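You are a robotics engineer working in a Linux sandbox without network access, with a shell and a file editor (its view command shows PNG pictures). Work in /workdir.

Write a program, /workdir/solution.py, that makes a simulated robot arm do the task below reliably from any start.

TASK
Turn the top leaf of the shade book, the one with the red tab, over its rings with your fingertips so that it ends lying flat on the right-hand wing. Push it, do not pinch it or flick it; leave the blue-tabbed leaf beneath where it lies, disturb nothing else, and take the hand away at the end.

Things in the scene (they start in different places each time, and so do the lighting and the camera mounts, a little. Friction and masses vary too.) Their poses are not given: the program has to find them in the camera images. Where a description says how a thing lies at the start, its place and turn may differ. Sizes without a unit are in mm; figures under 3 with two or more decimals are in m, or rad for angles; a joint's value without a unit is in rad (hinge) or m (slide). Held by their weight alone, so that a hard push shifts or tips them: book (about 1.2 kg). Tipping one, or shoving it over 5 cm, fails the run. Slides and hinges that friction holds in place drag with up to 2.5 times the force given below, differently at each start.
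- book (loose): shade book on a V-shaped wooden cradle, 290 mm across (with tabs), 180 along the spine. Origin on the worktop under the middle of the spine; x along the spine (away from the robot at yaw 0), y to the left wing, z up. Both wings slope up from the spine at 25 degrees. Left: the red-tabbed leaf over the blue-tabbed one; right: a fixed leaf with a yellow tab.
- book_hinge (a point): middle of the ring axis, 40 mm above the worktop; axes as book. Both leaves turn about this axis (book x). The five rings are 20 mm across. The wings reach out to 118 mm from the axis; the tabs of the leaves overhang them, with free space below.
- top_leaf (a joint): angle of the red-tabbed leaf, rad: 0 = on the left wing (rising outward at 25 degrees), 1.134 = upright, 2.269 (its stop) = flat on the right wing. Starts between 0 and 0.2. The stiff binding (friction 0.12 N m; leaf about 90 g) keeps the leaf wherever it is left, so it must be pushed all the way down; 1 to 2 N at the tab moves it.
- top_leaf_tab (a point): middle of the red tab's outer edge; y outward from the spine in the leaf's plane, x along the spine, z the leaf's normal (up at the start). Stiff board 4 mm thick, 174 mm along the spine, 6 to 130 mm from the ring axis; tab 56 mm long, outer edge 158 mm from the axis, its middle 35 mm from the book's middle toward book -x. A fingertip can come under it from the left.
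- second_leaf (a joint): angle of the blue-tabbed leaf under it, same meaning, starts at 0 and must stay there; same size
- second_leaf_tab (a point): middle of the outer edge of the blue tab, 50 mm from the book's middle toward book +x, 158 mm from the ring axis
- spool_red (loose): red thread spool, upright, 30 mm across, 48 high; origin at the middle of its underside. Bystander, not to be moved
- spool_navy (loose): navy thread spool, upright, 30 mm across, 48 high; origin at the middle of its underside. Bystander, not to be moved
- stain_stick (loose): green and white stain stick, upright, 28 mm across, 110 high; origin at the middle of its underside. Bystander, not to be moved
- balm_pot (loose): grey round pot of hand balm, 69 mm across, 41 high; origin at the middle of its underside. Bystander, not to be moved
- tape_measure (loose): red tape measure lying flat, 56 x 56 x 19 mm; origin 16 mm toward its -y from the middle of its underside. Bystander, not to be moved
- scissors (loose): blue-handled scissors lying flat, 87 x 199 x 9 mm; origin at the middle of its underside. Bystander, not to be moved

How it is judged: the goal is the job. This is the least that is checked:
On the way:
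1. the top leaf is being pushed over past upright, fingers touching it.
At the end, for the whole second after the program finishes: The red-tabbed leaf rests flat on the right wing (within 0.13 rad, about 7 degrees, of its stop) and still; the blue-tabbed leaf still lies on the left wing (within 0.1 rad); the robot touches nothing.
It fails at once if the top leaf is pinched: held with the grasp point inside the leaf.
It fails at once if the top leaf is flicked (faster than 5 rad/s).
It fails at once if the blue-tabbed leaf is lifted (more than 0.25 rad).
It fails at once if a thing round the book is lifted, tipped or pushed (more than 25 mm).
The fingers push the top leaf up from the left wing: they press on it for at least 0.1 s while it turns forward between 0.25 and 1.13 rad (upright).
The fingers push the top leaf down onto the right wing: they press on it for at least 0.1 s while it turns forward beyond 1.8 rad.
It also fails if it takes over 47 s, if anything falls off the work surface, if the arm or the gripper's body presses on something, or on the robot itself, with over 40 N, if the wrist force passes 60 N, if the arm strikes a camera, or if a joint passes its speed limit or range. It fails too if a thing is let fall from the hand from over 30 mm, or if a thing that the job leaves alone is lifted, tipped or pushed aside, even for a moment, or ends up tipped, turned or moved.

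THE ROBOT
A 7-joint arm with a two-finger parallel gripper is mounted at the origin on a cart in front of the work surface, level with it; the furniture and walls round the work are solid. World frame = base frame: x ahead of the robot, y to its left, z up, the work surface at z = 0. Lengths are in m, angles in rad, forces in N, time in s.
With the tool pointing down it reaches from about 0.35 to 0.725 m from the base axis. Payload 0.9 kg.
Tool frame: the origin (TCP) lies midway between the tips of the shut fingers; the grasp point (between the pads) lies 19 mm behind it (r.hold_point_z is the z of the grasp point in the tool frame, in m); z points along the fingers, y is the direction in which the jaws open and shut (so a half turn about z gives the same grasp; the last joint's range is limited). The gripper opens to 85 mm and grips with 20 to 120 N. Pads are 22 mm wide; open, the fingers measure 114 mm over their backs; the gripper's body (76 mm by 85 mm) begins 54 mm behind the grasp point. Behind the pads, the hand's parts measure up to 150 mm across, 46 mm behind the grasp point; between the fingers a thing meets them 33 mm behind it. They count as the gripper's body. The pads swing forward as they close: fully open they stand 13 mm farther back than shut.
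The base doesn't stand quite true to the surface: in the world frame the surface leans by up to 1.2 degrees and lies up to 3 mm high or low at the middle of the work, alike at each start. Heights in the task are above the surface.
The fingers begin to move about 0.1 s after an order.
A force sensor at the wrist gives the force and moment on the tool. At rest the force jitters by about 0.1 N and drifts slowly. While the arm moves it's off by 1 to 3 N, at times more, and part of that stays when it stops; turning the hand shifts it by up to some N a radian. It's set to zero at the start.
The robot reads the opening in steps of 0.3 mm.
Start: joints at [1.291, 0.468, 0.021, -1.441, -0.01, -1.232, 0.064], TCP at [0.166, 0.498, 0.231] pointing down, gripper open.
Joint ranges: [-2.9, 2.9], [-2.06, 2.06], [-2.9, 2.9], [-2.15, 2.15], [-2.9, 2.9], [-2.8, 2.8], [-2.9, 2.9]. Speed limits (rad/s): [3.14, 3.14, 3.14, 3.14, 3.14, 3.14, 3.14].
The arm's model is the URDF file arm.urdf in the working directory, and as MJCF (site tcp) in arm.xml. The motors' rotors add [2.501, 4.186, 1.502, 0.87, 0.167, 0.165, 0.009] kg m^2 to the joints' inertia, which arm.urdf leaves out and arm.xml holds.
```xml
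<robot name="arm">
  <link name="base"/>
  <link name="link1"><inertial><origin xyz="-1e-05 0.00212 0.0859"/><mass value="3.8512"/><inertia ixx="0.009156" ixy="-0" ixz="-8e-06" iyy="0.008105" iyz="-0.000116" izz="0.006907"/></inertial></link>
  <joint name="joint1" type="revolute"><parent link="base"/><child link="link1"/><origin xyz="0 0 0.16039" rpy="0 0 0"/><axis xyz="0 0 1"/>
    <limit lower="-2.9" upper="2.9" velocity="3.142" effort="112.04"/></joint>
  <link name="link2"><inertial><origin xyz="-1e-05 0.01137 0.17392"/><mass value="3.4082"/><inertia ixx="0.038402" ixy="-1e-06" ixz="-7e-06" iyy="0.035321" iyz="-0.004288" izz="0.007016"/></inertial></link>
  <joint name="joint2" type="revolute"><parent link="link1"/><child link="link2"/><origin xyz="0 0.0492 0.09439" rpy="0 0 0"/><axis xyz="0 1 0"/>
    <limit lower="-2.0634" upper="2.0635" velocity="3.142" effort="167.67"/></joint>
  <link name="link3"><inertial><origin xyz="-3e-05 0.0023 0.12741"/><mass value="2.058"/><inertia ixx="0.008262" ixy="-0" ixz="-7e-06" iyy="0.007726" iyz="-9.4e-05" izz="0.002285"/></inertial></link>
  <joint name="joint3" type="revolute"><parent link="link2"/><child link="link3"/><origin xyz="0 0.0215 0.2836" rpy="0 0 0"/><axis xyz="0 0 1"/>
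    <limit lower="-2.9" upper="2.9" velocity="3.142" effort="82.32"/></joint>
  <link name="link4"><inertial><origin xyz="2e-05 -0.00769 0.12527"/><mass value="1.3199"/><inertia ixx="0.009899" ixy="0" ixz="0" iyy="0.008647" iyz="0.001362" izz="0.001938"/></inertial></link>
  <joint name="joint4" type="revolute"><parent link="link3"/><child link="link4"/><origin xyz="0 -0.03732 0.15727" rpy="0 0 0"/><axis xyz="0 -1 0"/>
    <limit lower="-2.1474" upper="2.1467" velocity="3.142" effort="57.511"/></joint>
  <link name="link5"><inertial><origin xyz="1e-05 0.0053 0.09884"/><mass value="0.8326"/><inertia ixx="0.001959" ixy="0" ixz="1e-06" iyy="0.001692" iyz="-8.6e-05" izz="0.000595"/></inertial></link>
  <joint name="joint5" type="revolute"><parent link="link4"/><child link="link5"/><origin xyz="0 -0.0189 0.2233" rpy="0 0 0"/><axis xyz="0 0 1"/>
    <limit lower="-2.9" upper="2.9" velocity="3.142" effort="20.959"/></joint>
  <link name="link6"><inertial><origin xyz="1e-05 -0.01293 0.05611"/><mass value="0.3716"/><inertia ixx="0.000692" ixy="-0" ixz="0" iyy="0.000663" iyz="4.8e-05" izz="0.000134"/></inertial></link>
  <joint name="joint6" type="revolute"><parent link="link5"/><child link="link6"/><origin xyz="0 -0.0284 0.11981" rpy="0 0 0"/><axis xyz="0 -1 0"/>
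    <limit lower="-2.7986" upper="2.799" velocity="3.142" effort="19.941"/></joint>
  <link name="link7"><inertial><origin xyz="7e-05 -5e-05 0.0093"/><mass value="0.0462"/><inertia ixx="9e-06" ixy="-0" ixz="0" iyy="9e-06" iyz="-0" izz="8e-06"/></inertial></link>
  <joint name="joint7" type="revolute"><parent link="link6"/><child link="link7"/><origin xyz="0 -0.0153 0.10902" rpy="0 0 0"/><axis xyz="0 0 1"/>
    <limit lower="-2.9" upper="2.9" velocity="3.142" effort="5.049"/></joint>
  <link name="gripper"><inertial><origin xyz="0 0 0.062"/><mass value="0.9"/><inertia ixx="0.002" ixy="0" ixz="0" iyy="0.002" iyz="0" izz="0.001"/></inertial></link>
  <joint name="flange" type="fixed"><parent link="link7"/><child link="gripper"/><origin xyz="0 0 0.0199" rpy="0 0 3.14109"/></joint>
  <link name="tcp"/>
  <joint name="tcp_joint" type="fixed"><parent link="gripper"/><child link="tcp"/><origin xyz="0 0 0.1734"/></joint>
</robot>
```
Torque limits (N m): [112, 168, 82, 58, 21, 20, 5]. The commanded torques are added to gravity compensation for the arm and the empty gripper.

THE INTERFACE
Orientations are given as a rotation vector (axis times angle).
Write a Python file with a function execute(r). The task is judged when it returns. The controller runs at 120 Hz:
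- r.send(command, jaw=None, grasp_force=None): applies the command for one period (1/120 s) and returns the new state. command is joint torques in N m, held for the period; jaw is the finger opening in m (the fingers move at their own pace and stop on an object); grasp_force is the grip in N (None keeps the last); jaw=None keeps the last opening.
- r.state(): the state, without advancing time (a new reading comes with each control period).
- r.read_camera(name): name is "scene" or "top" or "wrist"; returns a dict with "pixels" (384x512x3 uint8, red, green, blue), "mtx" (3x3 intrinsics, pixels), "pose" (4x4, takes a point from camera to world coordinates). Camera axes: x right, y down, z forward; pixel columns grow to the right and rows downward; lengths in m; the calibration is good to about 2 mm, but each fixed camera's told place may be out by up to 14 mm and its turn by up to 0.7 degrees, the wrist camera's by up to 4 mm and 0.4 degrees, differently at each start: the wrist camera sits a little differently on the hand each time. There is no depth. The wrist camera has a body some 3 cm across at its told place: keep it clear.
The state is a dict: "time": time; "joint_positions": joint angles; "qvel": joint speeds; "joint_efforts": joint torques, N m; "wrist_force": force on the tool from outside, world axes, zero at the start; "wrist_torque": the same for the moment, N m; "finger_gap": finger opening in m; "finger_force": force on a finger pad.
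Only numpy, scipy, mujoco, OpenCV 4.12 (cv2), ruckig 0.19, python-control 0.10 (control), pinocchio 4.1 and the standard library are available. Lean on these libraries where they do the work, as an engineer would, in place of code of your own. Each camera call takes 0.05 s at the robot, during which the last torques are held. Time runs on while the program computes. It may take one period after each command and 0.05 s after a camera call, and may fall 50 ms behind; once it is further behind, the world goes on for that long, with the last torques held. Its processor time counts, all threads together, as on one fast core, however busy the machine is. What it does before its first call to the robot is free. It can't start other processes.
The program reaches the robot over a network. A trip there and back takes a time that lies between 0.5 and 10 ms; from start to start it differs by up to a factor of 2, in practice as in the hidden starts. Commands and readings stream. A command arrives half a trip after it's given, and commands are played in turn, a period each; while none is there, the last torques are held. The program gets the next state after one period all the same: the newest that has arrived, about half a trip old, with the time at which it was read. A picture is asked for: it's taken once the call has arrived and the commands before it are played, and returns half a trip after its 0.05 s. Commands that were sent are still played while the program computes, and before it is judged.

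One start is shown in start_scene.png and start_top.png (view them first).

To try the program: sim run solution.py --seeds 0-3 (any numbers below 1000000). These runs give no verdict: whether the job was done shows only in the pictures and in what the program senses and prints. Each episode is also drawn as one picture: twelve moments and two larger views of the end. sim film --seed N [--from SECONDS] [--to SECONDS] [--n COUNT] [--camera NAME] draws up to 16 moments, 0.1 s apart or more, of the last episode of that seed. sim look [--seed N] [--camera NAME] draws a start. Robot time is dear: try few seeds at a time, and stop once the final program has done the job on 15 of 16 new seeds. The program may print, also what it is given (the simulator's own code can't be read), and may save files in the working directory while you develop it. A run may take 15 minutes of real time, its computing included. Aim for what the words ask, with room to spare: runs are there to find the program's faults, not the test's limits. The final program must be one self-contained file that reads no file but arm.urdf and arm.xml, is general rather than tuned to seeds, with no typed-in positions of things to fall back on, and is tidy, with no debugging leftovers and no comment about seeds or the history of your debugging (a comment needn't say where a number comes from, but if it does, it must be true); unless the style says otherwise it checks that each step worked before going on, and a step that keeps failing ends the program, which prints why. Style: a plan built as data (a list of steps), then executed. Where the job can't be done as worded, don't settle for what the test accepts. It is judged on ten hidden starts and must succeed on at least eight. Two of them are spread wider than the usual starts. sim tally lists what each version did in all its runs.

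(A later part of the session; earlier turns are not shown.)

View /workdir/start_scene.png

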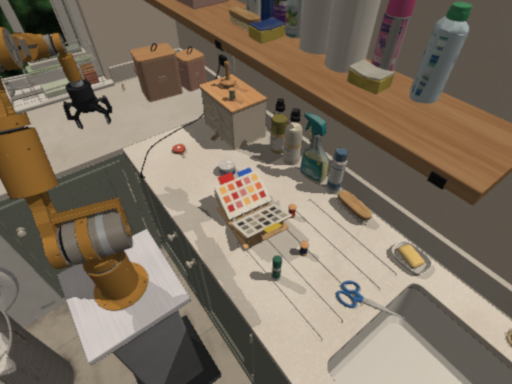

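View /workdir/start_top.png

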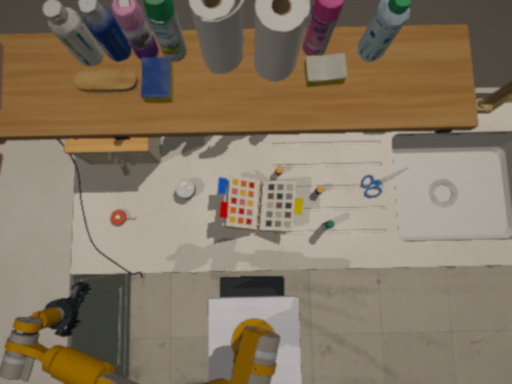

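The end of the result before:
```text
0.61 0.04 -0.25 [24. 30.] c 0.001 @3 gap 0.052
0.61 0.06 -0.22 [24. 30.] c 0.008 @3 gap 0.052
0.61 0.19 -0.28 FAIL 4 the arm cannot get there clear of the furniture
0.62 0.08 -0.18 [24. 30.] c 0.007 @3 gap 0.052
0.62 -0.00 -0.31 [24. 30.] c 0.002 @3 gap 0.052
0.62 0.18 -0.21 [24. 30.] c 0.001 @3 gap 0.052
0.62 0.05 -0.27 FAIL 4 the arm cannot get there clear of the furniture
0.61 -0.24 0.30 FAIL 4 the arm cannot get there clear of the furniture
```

```bash
cd /workdir; sed -n 1,60p solution.py; sed -n '/^def refine/,$p' solution.py; awk 'length>120' solution.py; sim run solution.py --seeds 500-507
```

```text
"""Turn the red-tabbed leaf of the shade book over with the shut fingertips.

The fixed cameras find the book by its three tabs. The wrist camera then measures it
from three sides, which also calibrates the camera's own mount. The fingertips slip
under the red tab, carry it round the ring axis and press it onto the right wing.
The steps are listed in PLAN, at the end of the file.
"""
from dataclasses import dataclass, field
from itertools import combinations, product
from typing import Callable, Optional

import cv2
import mujoco
import numpy as np
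from ruckig import InputParameter, Ruckig, Synchronization, Trajectory
from scipy.interpolate import CubicSpline
from scipy.optimize import least_squares
from scipy.spatial.transform import Rotation

DT = 1 / 120
MAX_TRIES = 3
LAST_RETRY_TIME = 25.0  # a later try would overrun the time allowed

# The book. A leaf's frame has x along the spine, y outward from the ring axis and z normal.
HINGE_HEIGHT = 0.040
WING_SLOPE = np.radians(25)
LEAF_STOP = 2.269
TAB_AREA = 0.056 * 0.029
TAB_MIDDLES = {"red": (-0.035, 0.1435, 0.0), "blue": (0.050, 0.1435, -0.006), "yellow": (0.0, 0.1435, 0.006)}
TAB_BOX = np.array([(x, y, z) for x in (-0.028, 0.028) for y in (-0.0145, 0.0145) for z in (-0.002, 0.002)])
TAB_HUES = {"red": 0, "blue": 109, "yellow": 28}
START_ANGLES = {"red": 0.1, "blue": 0.0, "yellow": LEAF_STOP}
SWATCHES = np.array([(x, y, 0.002) for x in np.linspace(-0.064, 0.064, 5) for y in (0.040, 0.074, 0.108)])

# The stroke.
PUSHING_EDGE = np.array([0.011, 0.0, 0.0])  # edge of the shut fingertips, tool frame
PUSH_RADIUS = 0.143  # midway between the leaf beneath and the tab's outer edge
CLEAR_RADIUS = 0.210
ENTRY_GAP = 0.012
DRAW_BACK = 0.045
TILT_BY_LEAF_ANGLE = CubicSpline([0.0, 1.134, LEAF_STOP], np.radians([52, 40, 10]))
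# Stances (lean, swing) by which the wrist may dodge the furniture and the arm's limits, mildest first.
STANCES = sorted(product(np.radians(np.arange(-18, 31, 6)), np.radians(np.arange(-20, 31, 10))),
                 key=lambda stance: np.hypot(*stance))
LIFT_ANGLE = 0.45
PRESS_FROM, PRESS_TO = LEAF_STOP - 0.09, LEAF_STOP + 0.06
PRESS_FORCE = 3.0
BUMP_FORCE = 12.0
ANGLE_TOLERANCE = 0.06

# Keep-out boxes (low corner, high corner) round the wall shelf and the furniture at the back.
KEEP_OUT = np.array([[(0.60, -1.0, 0.46), (1.0, 1.0, 0.90)],
                     [(0.64, 0.31, 0.00), (1.0, 1.0, 0.30)],
                     [(0.76, -1.0, 0.00), (1.0, 1.0, 0.46)]])
# Spheres (centre in the tool frame, radius) round the hand, its camera and the wrist.
HAND_SPHERES = np.array([(0, 0, -0.09, 0.07), (0.075, 0, -0.142, 0.03), (0, 0, -0.20, 0.05), (0, 0, -0.302, 0.07)])
WANTED_CLEARANCE = 0.05


class StepFailed(Exception):
def refine(estimate, tabs, swatches=(), calibrated=False):
    """Fit the estimate to tab outlines and swatch centres. Also gives the median miss, in pixels.

    Once calibrated, only the book's place on the worktop and the top leaf's angle may change.
    """
    def vector(pose):
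        return np.r_[pose[:3, 3], Rotation.from_matrix(pose[:3, :3]).as_rotvec()]

    # Unknowns: book position and turn, top leaf angle, mount shift and turn. Each has a prior and a spread.
    start = np.r_[vector(estimate.book), estimate.angles["red"], vector(estimate.mount_error)]
    prior, spread = np.zeros(13), np.array([10, 10, 0.004, 0.012, 0.012, 10, 10] + [0.002] * 3 + [0.004] * 3)
    if calibrated:
        prior, spread = start, np.where(spread > 1, spread, spread / 30)

    def unpack(p):
        return Estimate(transform(turn(*p[3:6]), p[:3]), {**START_ANGLES, "red": p[6]},
                        transform(turn(*p[10:]), p[7:10]))

    def misses(p):
        guess = unpack(p)
        # An outline runs through the middles of the outermost pixels, half a pixel inside the edge.
        edges = [outside_by(guess.silhouette(picture, colour), points) + 0.5 for picture, colour, points in tabs]
        spots = [(guess.swatches(picture)[found] - centres).ravel() for picture, found, centres in swatches]
        return np.concatenate(edges), np.concatenate([[], *spots])

    def residuals(p):
        edges, spots = misses(p)
        return np.r_[0.5 * np.arcsinh(edges), np.arcsinh(spots / 0.25), (p - prior) / spread]

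    fit = least_squares(residuals, start, x_scale=np.minimum(spread, 0.02), ftol=1e-4, max_nfev=30)
    return unpack(fit.x), np.median(np.abs(np.concatenate(misses(fit.x))))


def read_leaf_angle(estimate, picture, colour):
    """The leaf angle at which its tab is best filled with its colour, with none of it just outside."""
    mask = picture.mask(colour)
    rim = 5
    best = (0.0, 0.0)
    for angle in np.arange(-0.05, LEAF_STOP + 0.06, 0.01):
        expected = estimate.silhouette(picture, colour, angle)
        if not picture.contains(expected):
            continue
        low, high = np.maximum(expected.min(0).astype(int) - rim, 0), expected.max(0).astype(int) + rim + 1
        seen = mask[low[1]:high[1], low[0]:high[0]]
        tab = cv2.fillConvexPoly(np.zeros_like(seen), np.round(expected - low).astype(np.int32), 1)
        around = cv2.dilate(tab, None, iterations=rim)
        best = max(best, (np.count_nonzero(tab & seen) / np.count_nonzero(tab | (seen & around)), angle))
    require(best[0] > 0.45, f"the {colour} tab is not to be seen")
    return best[1]


# ---------------------------------------------------------------- the job

@dataclass(frozen=True)
class View:
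    """The wrist camera aims at a point of the book from a distance, with the hand tilted and twisted."""
    aim: tuple
    distance: float
    tilt: float
    twist: float


WHOLE_BOOK = View((0.01, 0.0, 0.10), 0.31, 0.0, 0.0)
OVER_LEFT_WING = View((0.0, 0.11, 0.10), 0.29, 0.0, -np.pi / 2)
FROM_THE_LEFT = View((0.0, 0.12, 0.10), 0.26, 0.6, -np.pi / 2)
OVER_RIGHT_TAB = View((-0.035, -0.13, 0.10), 0.29, -0.15, -np.pi / 2)
AIM_RAY = np.array([0.0, -0.19, 1.0])  # camera frame: middle of the picture above the fingers


class Job:
    """The actions and checks that the plan is made of."""

    def __init__(self, robot):
        self.arm = Arm(robot)
        self.home = self.arm.target.copy()
        self.estimate = None
        self.mount = None
        self.stance = None
        self.hand_at_book = False

    def best_stance(self, poses_for):
        """The mildest stance that makes the poses reachable and clear, or else the clearest one."""
        options = []
        for stance in STANCES:
            poses = poses_for(stance)
            options.append((min(WANTED_CLEARANCE, *map(clearance, poses)), stance, poses))
        for room, stance, poses in sorted(options, key=lambda option: -option[0]):
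            if room > 0 and self.arm.can_reach(poses):
                return stance
        raise StepFailed("the arm cannot get there clear of the furniture")

    def look(self, view):
        def pose(stance):
            rotation = hand_rotation(view.tilt, view.twist, stance)
            aim = apply(self.mount, view.distance * AIM_RAY)
            return self.estimate.book @ transform(rotation, view.aim - rotation @ aim)

        self.arm.move(pose(self.best_stance(lambda stance: [pose(stance)])))
        return self.arm.photograph("wrist")

    def push_pose(self, angle, radius=PUSH_RADIUS, gap=0.0, stance=None):
        """The tool pose with the fingertips `gap` behind the red tab of a leaf at this angle."""
        rotation = hand_rotation(TILT_BY_LEAF_ANGLE(angle), -np.pi / 2, stance or self.stance)
        contact = apply(leaf_frame(angle), (TAB_MIDDLES["red"][0], radius, TAB_BOX[:, 2].min() - gap))
        return self.estimate.book @ transform(rotation, contact - rotation @ PUSHING_EDGE)

    def fingertip_place(self):
        """Leaf angle and radius at which the fingertips are."""
        edge = apply(np.linalg.inv(self.estimate.book) @ self.arm.measured_pose(), PUSHING_EDGE)
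        y, z = edge[1], edge[2] - HINGE_HEIGHT
        radius = np.hypot(y, z)
        return np.arctan2(z, y) - WING_SLOPE - TAB_BOX[:, 2].min() / radius, radius

    def sweep(self, goal, speed, until=None):
        """Carry the fingertips round the ring axis to a leaf angle."""
        start = self.fingertip_place()[0]
        angles = np.linspace(start, goal, 2 + int(abs(goal - start) / 0.06))[1:]
        return self.arm.follow([self.push_pose(angle) for angle in angles], speed, until)

    def find_book(self):
        self.arm.settle()
        self.mount = np.linalg.inv(self.arm.measured_pose()) @ self.arm.photograph("wrist").pose
        self.estimate = locate_book([self.arm.photograph(camera) for camera in ("top", "scene")])

    def measure_book(self):
        pictures, tabs = [], []
        for view in (WHOLE_BOOK, OVER_LEFT_WING, FROM_THE_LEFT):
            pictures.append(self.look(view))
            tabs += match_tabs(self.estimate, pictures[-1])
            require(len(tabs) >= 2, "the wrist camera does not see the tabs")
            self.estimate, _ = refine(self.estimate, tabs)
        for _ in range(2):
            swatches = [match_swatches(self.estimate, picture) for picture in pictures]
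            self.estimate, miss = refine(self.estimate, tabs, swatches)
        count = sum(len(found) for _, found, _ in swatches)
        x, y, z = self.estimate.book[:3, 3]
        print(f"book at ({x:.4f}, {y:.4f}, {z:.4f}), top leaf at {self.estimate.angles['red']:.3f} rad; "
              f"{len(tabs)} outlines and {count} swatches fit to {miss:.2f} px")
        require(miss < 1.0 and len(tabs) >= 5, "the pictures do not agree on the book's pose")

    def plan_stroke(self):
        start = self.estimate.angles["red"]

        def stroke(stance):
            entry = self.push_pose(start, CLEAR_RADIUS, ENTRY_GAP, stance)
            arc = [self.push_pose(angle, stance=stance) for angle in np.linspace(start - 0.1, PRESS_TO, 9)]
            return [entry, *arc, drawn_back(self.push_pose(LEAF_STOP, PUSH_RADIUS, ENTRY_GAP, stance), DRAW_BACK)]

        self.stance = self.best_stance(stroke)

    def reach_behind_tab(self):
        angle = min(self.estimate.angles["red"], PRESS_FROM)
        self.arm.move(self.push_pose(angle, CLEAR_RADIUS, ENTRY_GAP))
        self.hand_at_book = True
        radii = np.linspace(CLEAR_RADIUS, PUSH_RADIUS, 5)[1:]
        self.arm.follow([self.push_pose(angle, radius, ENTRY_GAP) for radius in radii], 0.06)

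    def check_behind_tab(self):
        angle, radius = self.fingertip_place()
        require(abs(radius - PUSH_RADIUS) < 0.005 and angle < self.estimate.angles["red"],
                "the fingertips are not behind the tab")

    def lift_leaf(self):
        self.sweep(np.clip(self.estimate.angles["red"], LIFT_ANGLE, PRESS_FROM), 0.04)

    def turn_leaf(self):
        if self.fingertip_place()[0] < PRESS_FROM - 0.02:
            self.sweep(PRESS_FROM, 0.08)

    def check_leaf_follows(self):
        angle = read_leaf_angle(self.estimate, self.arm.photograph("wrist"), "red")
        fingertips = self.fingertip_place()[0]
        print(f"fingertips at {fingertips:.2f} rad, top leaf at {angle:.2f} rad")
        require(angle > fingertips - 2 * ANGLE_TOLERANCE, "the leaf has not come with the fingertips")

    def press_leaf_flat(self):
        """Push on slowly until the right wing pushes back."""
        normal = (self.estimate.book @ leaf_frame(LEAF_STOP))[:3, 2]
        start_force = self.arm.force.copy()

        def landed():
            near_stop = self.fingertip_place()[0] > LEAF_STOP - ANGLE_TOLERANCE
            return near_stop and (start_force - self.arm.force) @ normal > PRESS_FORCE

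        require(self.sweep(PRESS_TO, 0.006, until=landed), "the leaf met no stop")
        print(f"leaf landed with the fingertips at {self.fingertip_place()[0]:.3f} rad")

    def withdraw(self):
        """Ease off the leaf, then draw the hand back along the fingers."""
        angle, radius = self.fingertip_place()
        eased = self.push_pose(angle, radius, ENTRY_GAP)
        self.arm.follow([eased], 0.04, bump_force=np.inf)  # unloading is no bump
        self.arm.follow([drawn_back(eased, DRAW_BACK * part / 3) for part in (1, 2, 3)], 0.12)
        self.hand_at_book = False

    def check_result(self):
        top = read_leaf_angle(self.estimate, self.look(OVER_RIGHT_TAB), "red")
        second = read_leaf_angle(self.estimate, self.look(FROM_THE_LEFT), "blue")
        print(f"top leaf at {top:.2f} rad, second leaf at {second:.2f} rad")
        require(top > LEAF_STOP - ANGLE_TOLERANCE, "the top leaf is not flat on the right wing")
        require(second < ANGLE_TOLERANCE, "the second leaf has been lifted")

    def look_again(self):
        """Get clear of the book and see where the top leaf has been left."""
        if self.hand_at_book:
            self.withdraw()
        picture = self.look(WHOLE_BOOK)
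        self.estimate.angles["red"] = read_leaf_angle(self.estimate, picture, "red")
        tabs = match_tabs(self.estimate, picture)
        require(tabs, "the wrist camera does not see the tabs")
        self.estimate, _ = refine(self.estimate, tabs, calibrated=True)

    def go_home(self):
        self.arm.move_joints(self.home)


@dataclass(frozen=True)
class Step:
    """An action and its check. After a failure, `recover` runs and the plan resumes at `retry_from`."""
    name: str
    action: Callable
    check: Optional[Callable] = None
    recover: Optional[Callable] = None
    retry_from: Optional[str] = None


PUSH_AGAIN = {"recover": Job.look_again, "retry_from": "plan the stroke"}
PLAN = [
    Step("find the book", Job.find_book),
    Step("measure the book", Job.measure_book, recover=Job.go_home, retry_from="find the book"),
    Step("plan the stroke", Job.plan_stroke),
    Step("reach behind the red tab", Job.reach_behind_tab, Job.check_behind_tab, **PUSH_AGAIN),
    Step("lift the leaf", Job.lift_leaf, Job.check_leaf_follows, **PUSH_AGAIN),
    Step("turn the leaf over", Job.turn_leaf, Job.check_leaf_follows, **PUSH_AGAIN),
    Step("press the leaf flat", Job.press_leaf_flat, **PUSH_AGAIN),
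    Step("let go of the leaf", Job.withdraw, Job.check_result, **PUSH_AGAIN),
    Step("take the hand away", Job.go_home),
]


def run_plan(job, plan):
    names = [step.name for step in plan]
    failures = dict.fromkeys(names, 0)
    index = 0
    while index < len(plan):
        step = plan[index]
        try:
            step.action(job)
            if step.check:
                step.check(job)
            index += 1
        except StepFailed as failure:
            print(f"could not {step.name}: {failure}")
            failures[step.name] += 1
            require(failures[step.name] < MAX_TRIES, f"'{step.name}' keeps failing")
            require(job.arm.state["time"] < LAST_RETRY_TIME, "no time is left for another try")
            if step.recover:
                step.recover(job)
            index = names.index(step.retry_from or step.name)


def execute(r):
    cv2.setNumThreads(1)
    job = Job(r)
    try:
        run_plan(job, PLAN)
        print(f"done after {job.arm.state['time']:.1f} s")
    except StepFailed as failure:
        print(f"giving up: {failure}")
        if job.hand_at_book:
            try:
                job.withdraw()
            except StepFailed as stuck:
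                print(f"could not take the hand away: {stuck}")
seed 500: ran (26.48 s, 0.4 s of it while the program computed)
  peaks (forces smoothed over 0.04 s; joint_speed as a share of its limit): {'wrist_N': 5.16, 'joint_speed': 0.44}
  printed:
    book at (0.5185, -0.0321, 0.0030), top leaf at 0.096 rad; 7 outlines and 45 swatches fit to 0.42 px
    fingertips at 0.45 rad, top leaf at 0.44 rad
    fingertips at 2.18 rad, top leaf at 2.17 rad
    leaf landed with the fingertips at 2.273 rad
    top leaf at 2.25 rad, second leaf at 0.00 rad
    done after 25.2 s
seed 501: ran (26.91 s, 0.37 s of it while the program computed)
  peaks (forces smoothed over 0.04 s; joint_speed as a share of its limit): {'wrist_N': 4.57, 'joint_speed': 0.45}
  printed:
    book at (0.5084, -0.1184, 0.0038), top leaf at 0.122 rad; 7 outlines and 45 swatches fit to 0.35 px
    fingertips at 0.45 rad, top leaf at 0.45 rad
    fingertips at 2.18 rad, top leaf at 2.17 rad
    leaf landed with the fingertips at 2.274 rad
    top leaf at 2.27 rad, second leaf at 0.00 rad
    done after 25.6 s
seed 502: ran (26.27 s, 0.24 s of it while the program computed)
  peaks (forces smoothed over 0.04 s; joint_speed as a share of its limit): {'wrist_N': 5.26, 'joint_speed': 0.42}
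  printed:
    book at (0.5280, 0.0052, 0.0024), top leaf at 0.027 rad; 7 outlines and 45 swatches fit to 0.36 px
    fingertips at 0.45 rad, top leaf at 0.45 rad
    fingertips at 2.18 rad, top leaf at 2.17 rad
    leaf landed with the fingertips at 2.264 rad
    top leaf at 2.25 rad, second leaf at 0.00 rad
    done after 25.0 s
seed 503: ran (26.47 s, 0.26 s of it while the program computed)
  peaks (forces smoothed over 0.04 s; joint_speed as a share of its limit): {'wrist_N': 4.44, 'joint_speed': 0.45}
  printed:
    book at (0.5556, -0.0553, 0.0032), top leaf at 0.060 rad; 7 outlines and 45 swatches fit to 0.33 px
    fingertips at 0.45 rad, top leaf at 0.45 rad
    fingertips at 2.18 rad, top leaf at 2.18 rad
    leaf landed with the fingertips at 2.268 rad
    top leaf at 2.25 rad, second leaf at 0.00 rad
    done after 25.2 s
seed 504: ran (26.96 s, 0.26 s of it while the program computed)
  peaks (forces smoothed over 0.04 s; joint_speed as a share of its limit): {'wrist_N': 5.08, 'joint_speed': 0.45}
  printed:
    book at (0.5753, -0.0921, 0.0035), top leaf at 0.053 rad; 7 outlines and 45 swatches fit to 0.34 px
    fingertips at 0.45 rad, top leaf at 0.45 rad
    fingertips at 2.18 rad, top leaf at 2.17 rad
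    leaf landed with the fingertips at 2.266 rad
    top leaf at 2.25 rad, second leaf at 0.00 rad
    done after 25.6 s
seed 505: ran (25.87 s, 0.3 s of it while the program computed)
  peaks (forces smoothed over 0.04 s; joint_speed as a share of its limit): {'wrist_N': 5.04, 'joint_speed': 0.42}
  printed:
    book at (0.5244, 0.0505, 0.0021), top leaf at 0.181 rad; 7 outlines and 45 swatches fit to 0.43 px
    fingertips at 0.45 rad, top leaf at 0.45 rad
    fingertips at 2.18 rad, top leaf at 2.17 rad
    leaf landed with the fingertips at 2.268 rad
    top leaf at 2.25 rad, second leaf at 0.00 rad
    done after 24.6 s
seed 506: ran (26.07 s, 0.33 s of it while the program computed)
  peaks (forces smoothed over 0.04 s; joint_speed as a share of its limit): {'wrist_N': 5.53, 'joint_speed': 0.42}
  printed:
    book at (0.5177, 0.0316, 0.0027), top leaf at 0.112 rad; 7 outlines and 45 swatches fit to 0.44 px
    fingertips at 0.45 rad, top leaf at 0.44 rad
    fingertips at 2.18 rad, top leaf at 2.16 rad
    leaf landed with the fingertips at 2.273 rad
    top leaf at 2.25 rad, second leaf at -0.01 rad
    done after 24.8 s
seed 507: ran (26.6 s, 0.49 s of it while the program computed)
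  peaks (forces smoothed over 0.04 s; joint_speed as a share of its limit): {'wrist_N': 5.13, 'joint_speed': 0.45}
  printed:
    book at (0.4838, -0.1209, 0.0040), top leaf at 0.178 rad; 7 outlines and 45 swatches fit to 0.47 px
    fingertips at 0.45 rad, top leaf at 0.44 rad
    fingertips at 2.18 rad, top leaf at 2.17 rad
    leaf landed with the fingertips at 2.270 rad
    top leaf at 2.26 rad, second leaf at 0.00 rad
    done after 25.3 s
seed 500 drawn, picture: /workdir/pics/film_20_500.png
seed 501 drawn, picture: /workdir/pics/film_20_501.png
seed 502 drawn, picture: /workdir/pics/film_20_502.png
seed 503 drawn, picture: /workdir/pics/film_20_503.png
seed 504 drawn, picture: /workdir/pics/film_20_504.png
seed 505 drawn, picture: /workdir/pics/film_20_505.png
seed 506 drawn, picture: /workdir/pics/film_20_506.png
seed 507 drawn, picture: /workdir/pics/film_20_507.png
8 run
```

```bash
cd /workdir; sim run solution.py --seeds 508-515 | grep -v -e fingertips\ at\ [02].[41] -e drawn; sim tally; python -c "
import cv2,glob,numpy as np
I=[cv2.imread(glob.glob(f'pics/film_*_{s}.png')[0])[800:1010,740:1100] for s in range(500,516)]
I=[cv2.resize(i,None,fx=1.3,fy=1.3) for i in I]
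cv2.imwrite('m.png',np.vstack([np.hstack(I[k:k+4]) for k in range(0,16,4)]))"; sim film --seed 515 --from 7.5 --to 19 --n 16 --camera wrist
```

View /workdir/m.png

```text
seed 508: ran (26.52 s, 0.32 s of it while the program computed)
  peaks (forces smoothed over 0.04 s; joint_speed as a share of its limit): {'wrist_N': 6.69, 'joint_speed': 0.43}
  printed:
    book at (0.4536, -0.0241, 0.0032), top leaf at 0.060 rad; 7 outlines and 45 swatches fit to 0.35 px
    leaf landed with the fingertips at 2.270 rad
    top leaf at 2.25 rad, second leaf at 0.00 rad
    done after 25.2 s
seed 509: ran (26.4 s, 0.28 s of it while the program computed)
  peaks (forces smoothed over 0.04 s; joint_speed as a share of its limit): {'wrist_N': 5.09, 'joint_speed': 0.45}
  printed:
    book at (0.5123, -0.0678, 0.0036), top leaf at 0.197 rad; 7 outlines and 45 swatches fit to 0.38 px
    leaf landed with the fingertips at 2.276 rad
    top leaf at 2.26 rad, second leaf at 0.00 rad
    done after 25.1 s
seed 510: ran (26.18 s, 0.47 s of it while the program computed)
  peaks (forces smoothed over 0.04 s; joint_speed as a share of its limit): {'wrist_N': 6.04, 'joint_speed': 0.42}
  printed:
    book at (0.5136, 0.0546, 0.0023), top leaf at 0.093 rad; 7 outlines and 45 swatches fit to 0.40 px
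    leaf landed with the fingertips at 2.275 rad
    top leaf at 2.26 rad, second leaf at -0.01 rad
    done after 24.9 s
seed 511: ran (26.19 s, 0.27 s of it while the program computed)
  peaks (forces smoothed over 0.04 s; joint_speed as a share of its limit): {'wrist_N': 5.9, 'joint_speed': 0.43}
  printed:
    book at (0.5222, 0.0068, 0.0028), top leaf at 0.199 rad; 7 outlines and 45 swatches fit to 0.47 px
    leaf landed with the fingertips at 2.275 rad
    top leaf at 2.26 rad, second leaf at 0.00 rad
    done after 24.9 s
seed 512: ran (25.63 s, 0.34 s of it while the program computed)
  peaks (forces smoothed over 0.04 s; joint_speed as a share of its limit): {'wrist_N': 7.24, 'joint_speed': 0.42}
  printed:
    book at (0.4433, 0.1067, 0.0017), top leaf at 0.179 rad; 7 outlines and 45 swatches fit to 0.36 px
    leaf landed with the fingertips at 2.270 rad
    top leaf at 2.25 rad, second leaf at 0.00 rad
    done after 24.3 s
seed 513: ran (26.38 s, 0.27 s of it while the program computed)
  peaks (forces smoothed over 0.04 s; joint_speed as a share of its limit): {'wrist_N': 7.17, 'joint_speed': 0.43}
  printed:
    book at (0.4602, -0.0221, 0.0031), top leaf at 0.096 rad; 7 outlines and 45 swatches fit to 0.46 px
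    leaf landed with the fingertips at 2.278 rad
    top leaf at 2.25 rad, second leaf at 0.00 rad
    done after 25.1 s
seed 514: ran (25.66 s, 0.33 s of it while the program computed)
  peaks (forces smoothed over 0.04 s; joint_speed as a share of its limit): {'wrist_N': 6.11, 'joint_speed': 0.42}
  printed:
    book at (0.4429, 0.1127, 0.0017), top leaf at 0.140 rad; 7 outlines and 45 swatches fit to 0.47 px
    leaf landed with the fingertips at 2.268 rad
    top leaf at 2.24 rad, second leaf at 0.00 rad
    done after 24.4 s
seed 515: ran (27.57 s, 0.4 s of it while the program computed)
  peaks (forces smoothed over 0.04 s; joint_speed as a share of its limit): {'wrist_N': 4.81, 'joint_speed': 0.45}
  printed:
    book at (0.5309, -0.1611, 0.0042), top leaf at 0.067 rad; 7 outlines and 45 swatches fit to 0.32 px
    leaf landed with the fingertips at 2.269 rad
    top leaf at 2.25 rad, second leaf at 0.00 rad
    done after 26.3 s
8 run
version 1, probe.py: 1 runs, on seeds 0; peak wrist force 0 N, highest fall 0 mm, largest shift of a thing to be left alone 0 mm
version 2, try1.py: 2 runs, on seeds 0-1; peak wrist force 1 N, highest fall 0 mm, largest shift of a thing to be left alone 0 mm
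version 3, dbg.py: 2 runs, on seeds 0-1; peak wrist force 12 N, highest fall 0 mm, largest shift of a thing to be left alone 0 mm
version 4, dbg.py: 5 runs, on seeds 104,111,119,129,138; peak wrist force 5 N, highest fall 0 mm, largest shift of a thing to be left alone 0 mm
version 5, fault1.py: 1 runs, on seeds 2; peak wrist force 6 N, highest fall 0 mm, largest shift of a thing to be left alone 0 mm
version 6, fault2.py: 1 runs, on seeds 3; peak wrist force 6 N, highest fall 0 mm, largest shift of a thing to be left alone 0 mm
version 7, solution.py as it stands: 16 runs, on seeds 500-515; peak wrist force 7 N, highest fall 0 mm, largest shift of a thing to be left alone 0 mm
picture: /workdir/pics/part_0_515.png
```

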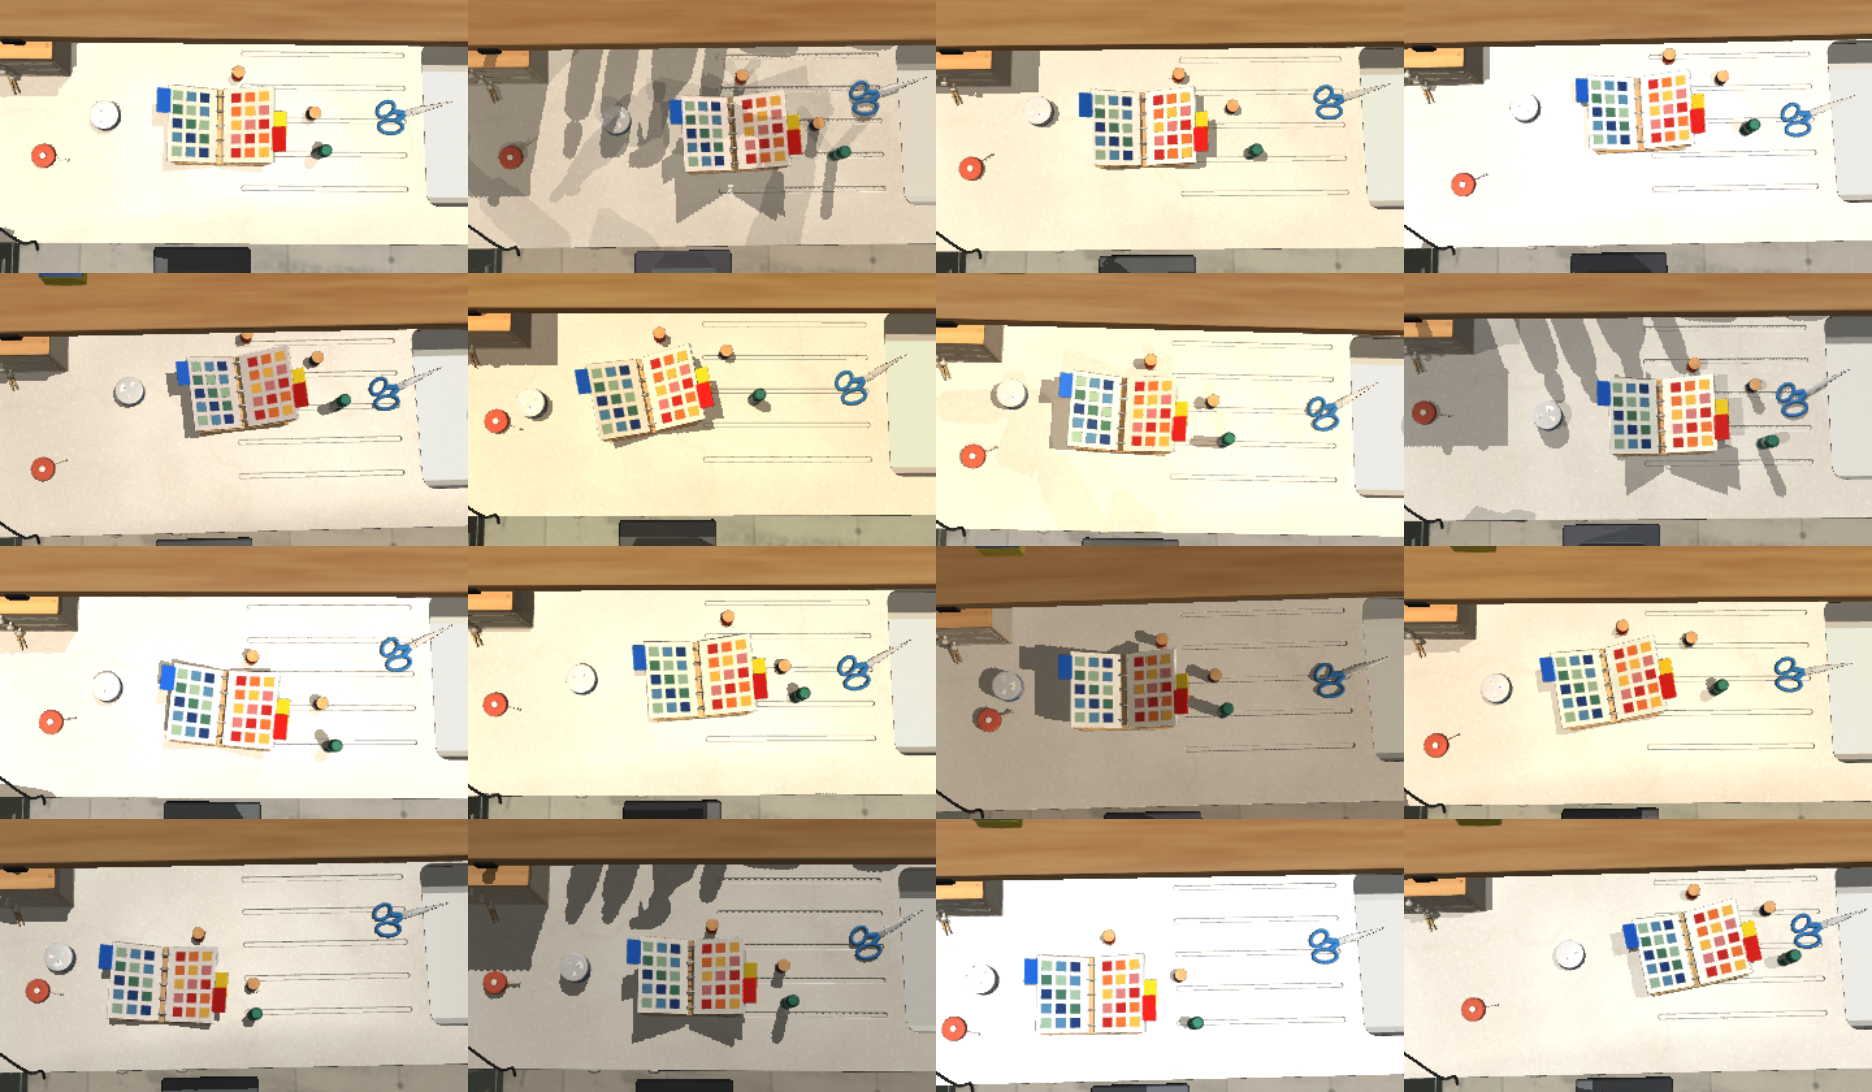

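View /workdir/pics/part_0_515.png

```bash
cd /workdir; mkdir -p dev; mv an.py ba.py core.py dbg*.py fake.py fault?.py fit*.p* inj?.py lk.py off*.py probe.py replay.py t1.py tri.py try1.py m*.png d lk dev/; rm -rf __pycache__; ls
```

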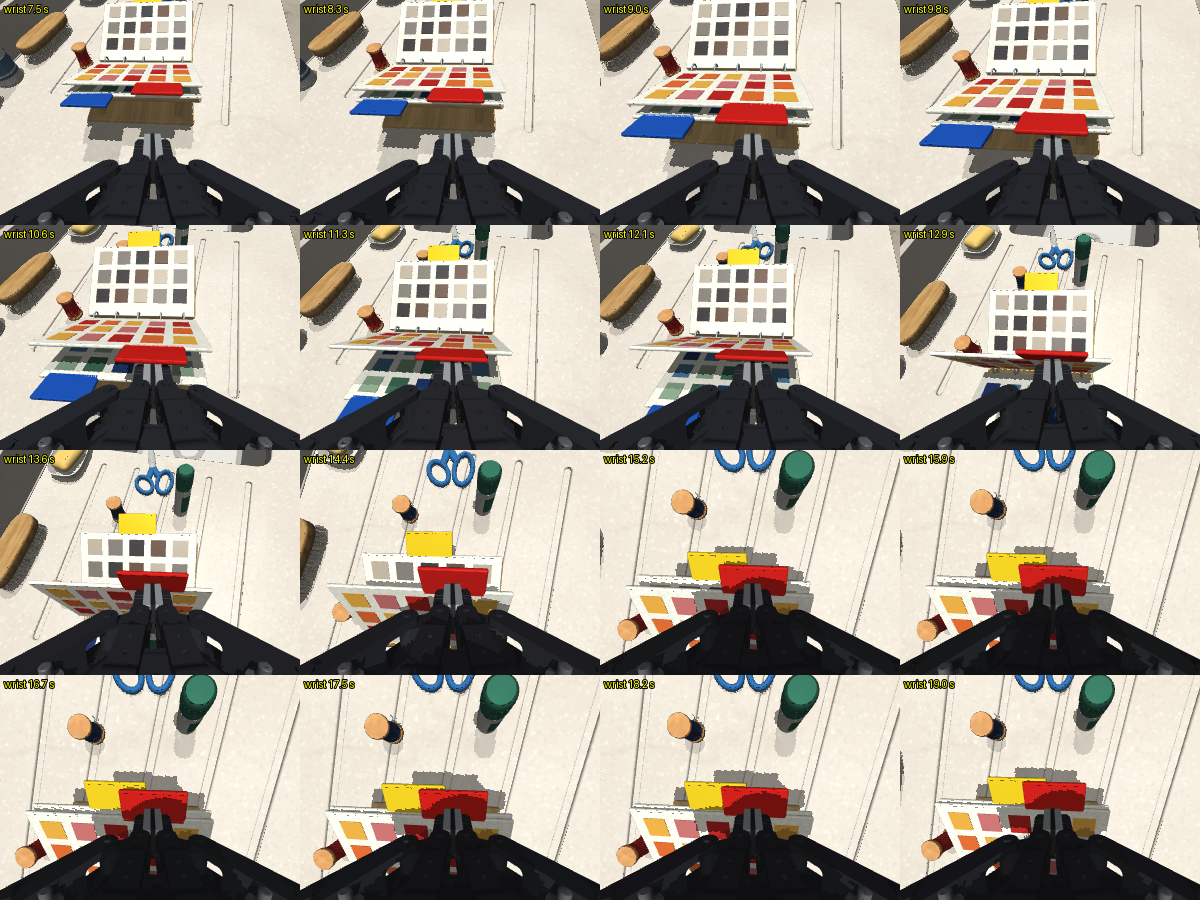

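```text
arm.urdf
arm.xml
dev
pics
solution.py
start_scene.png
start_top.png
```

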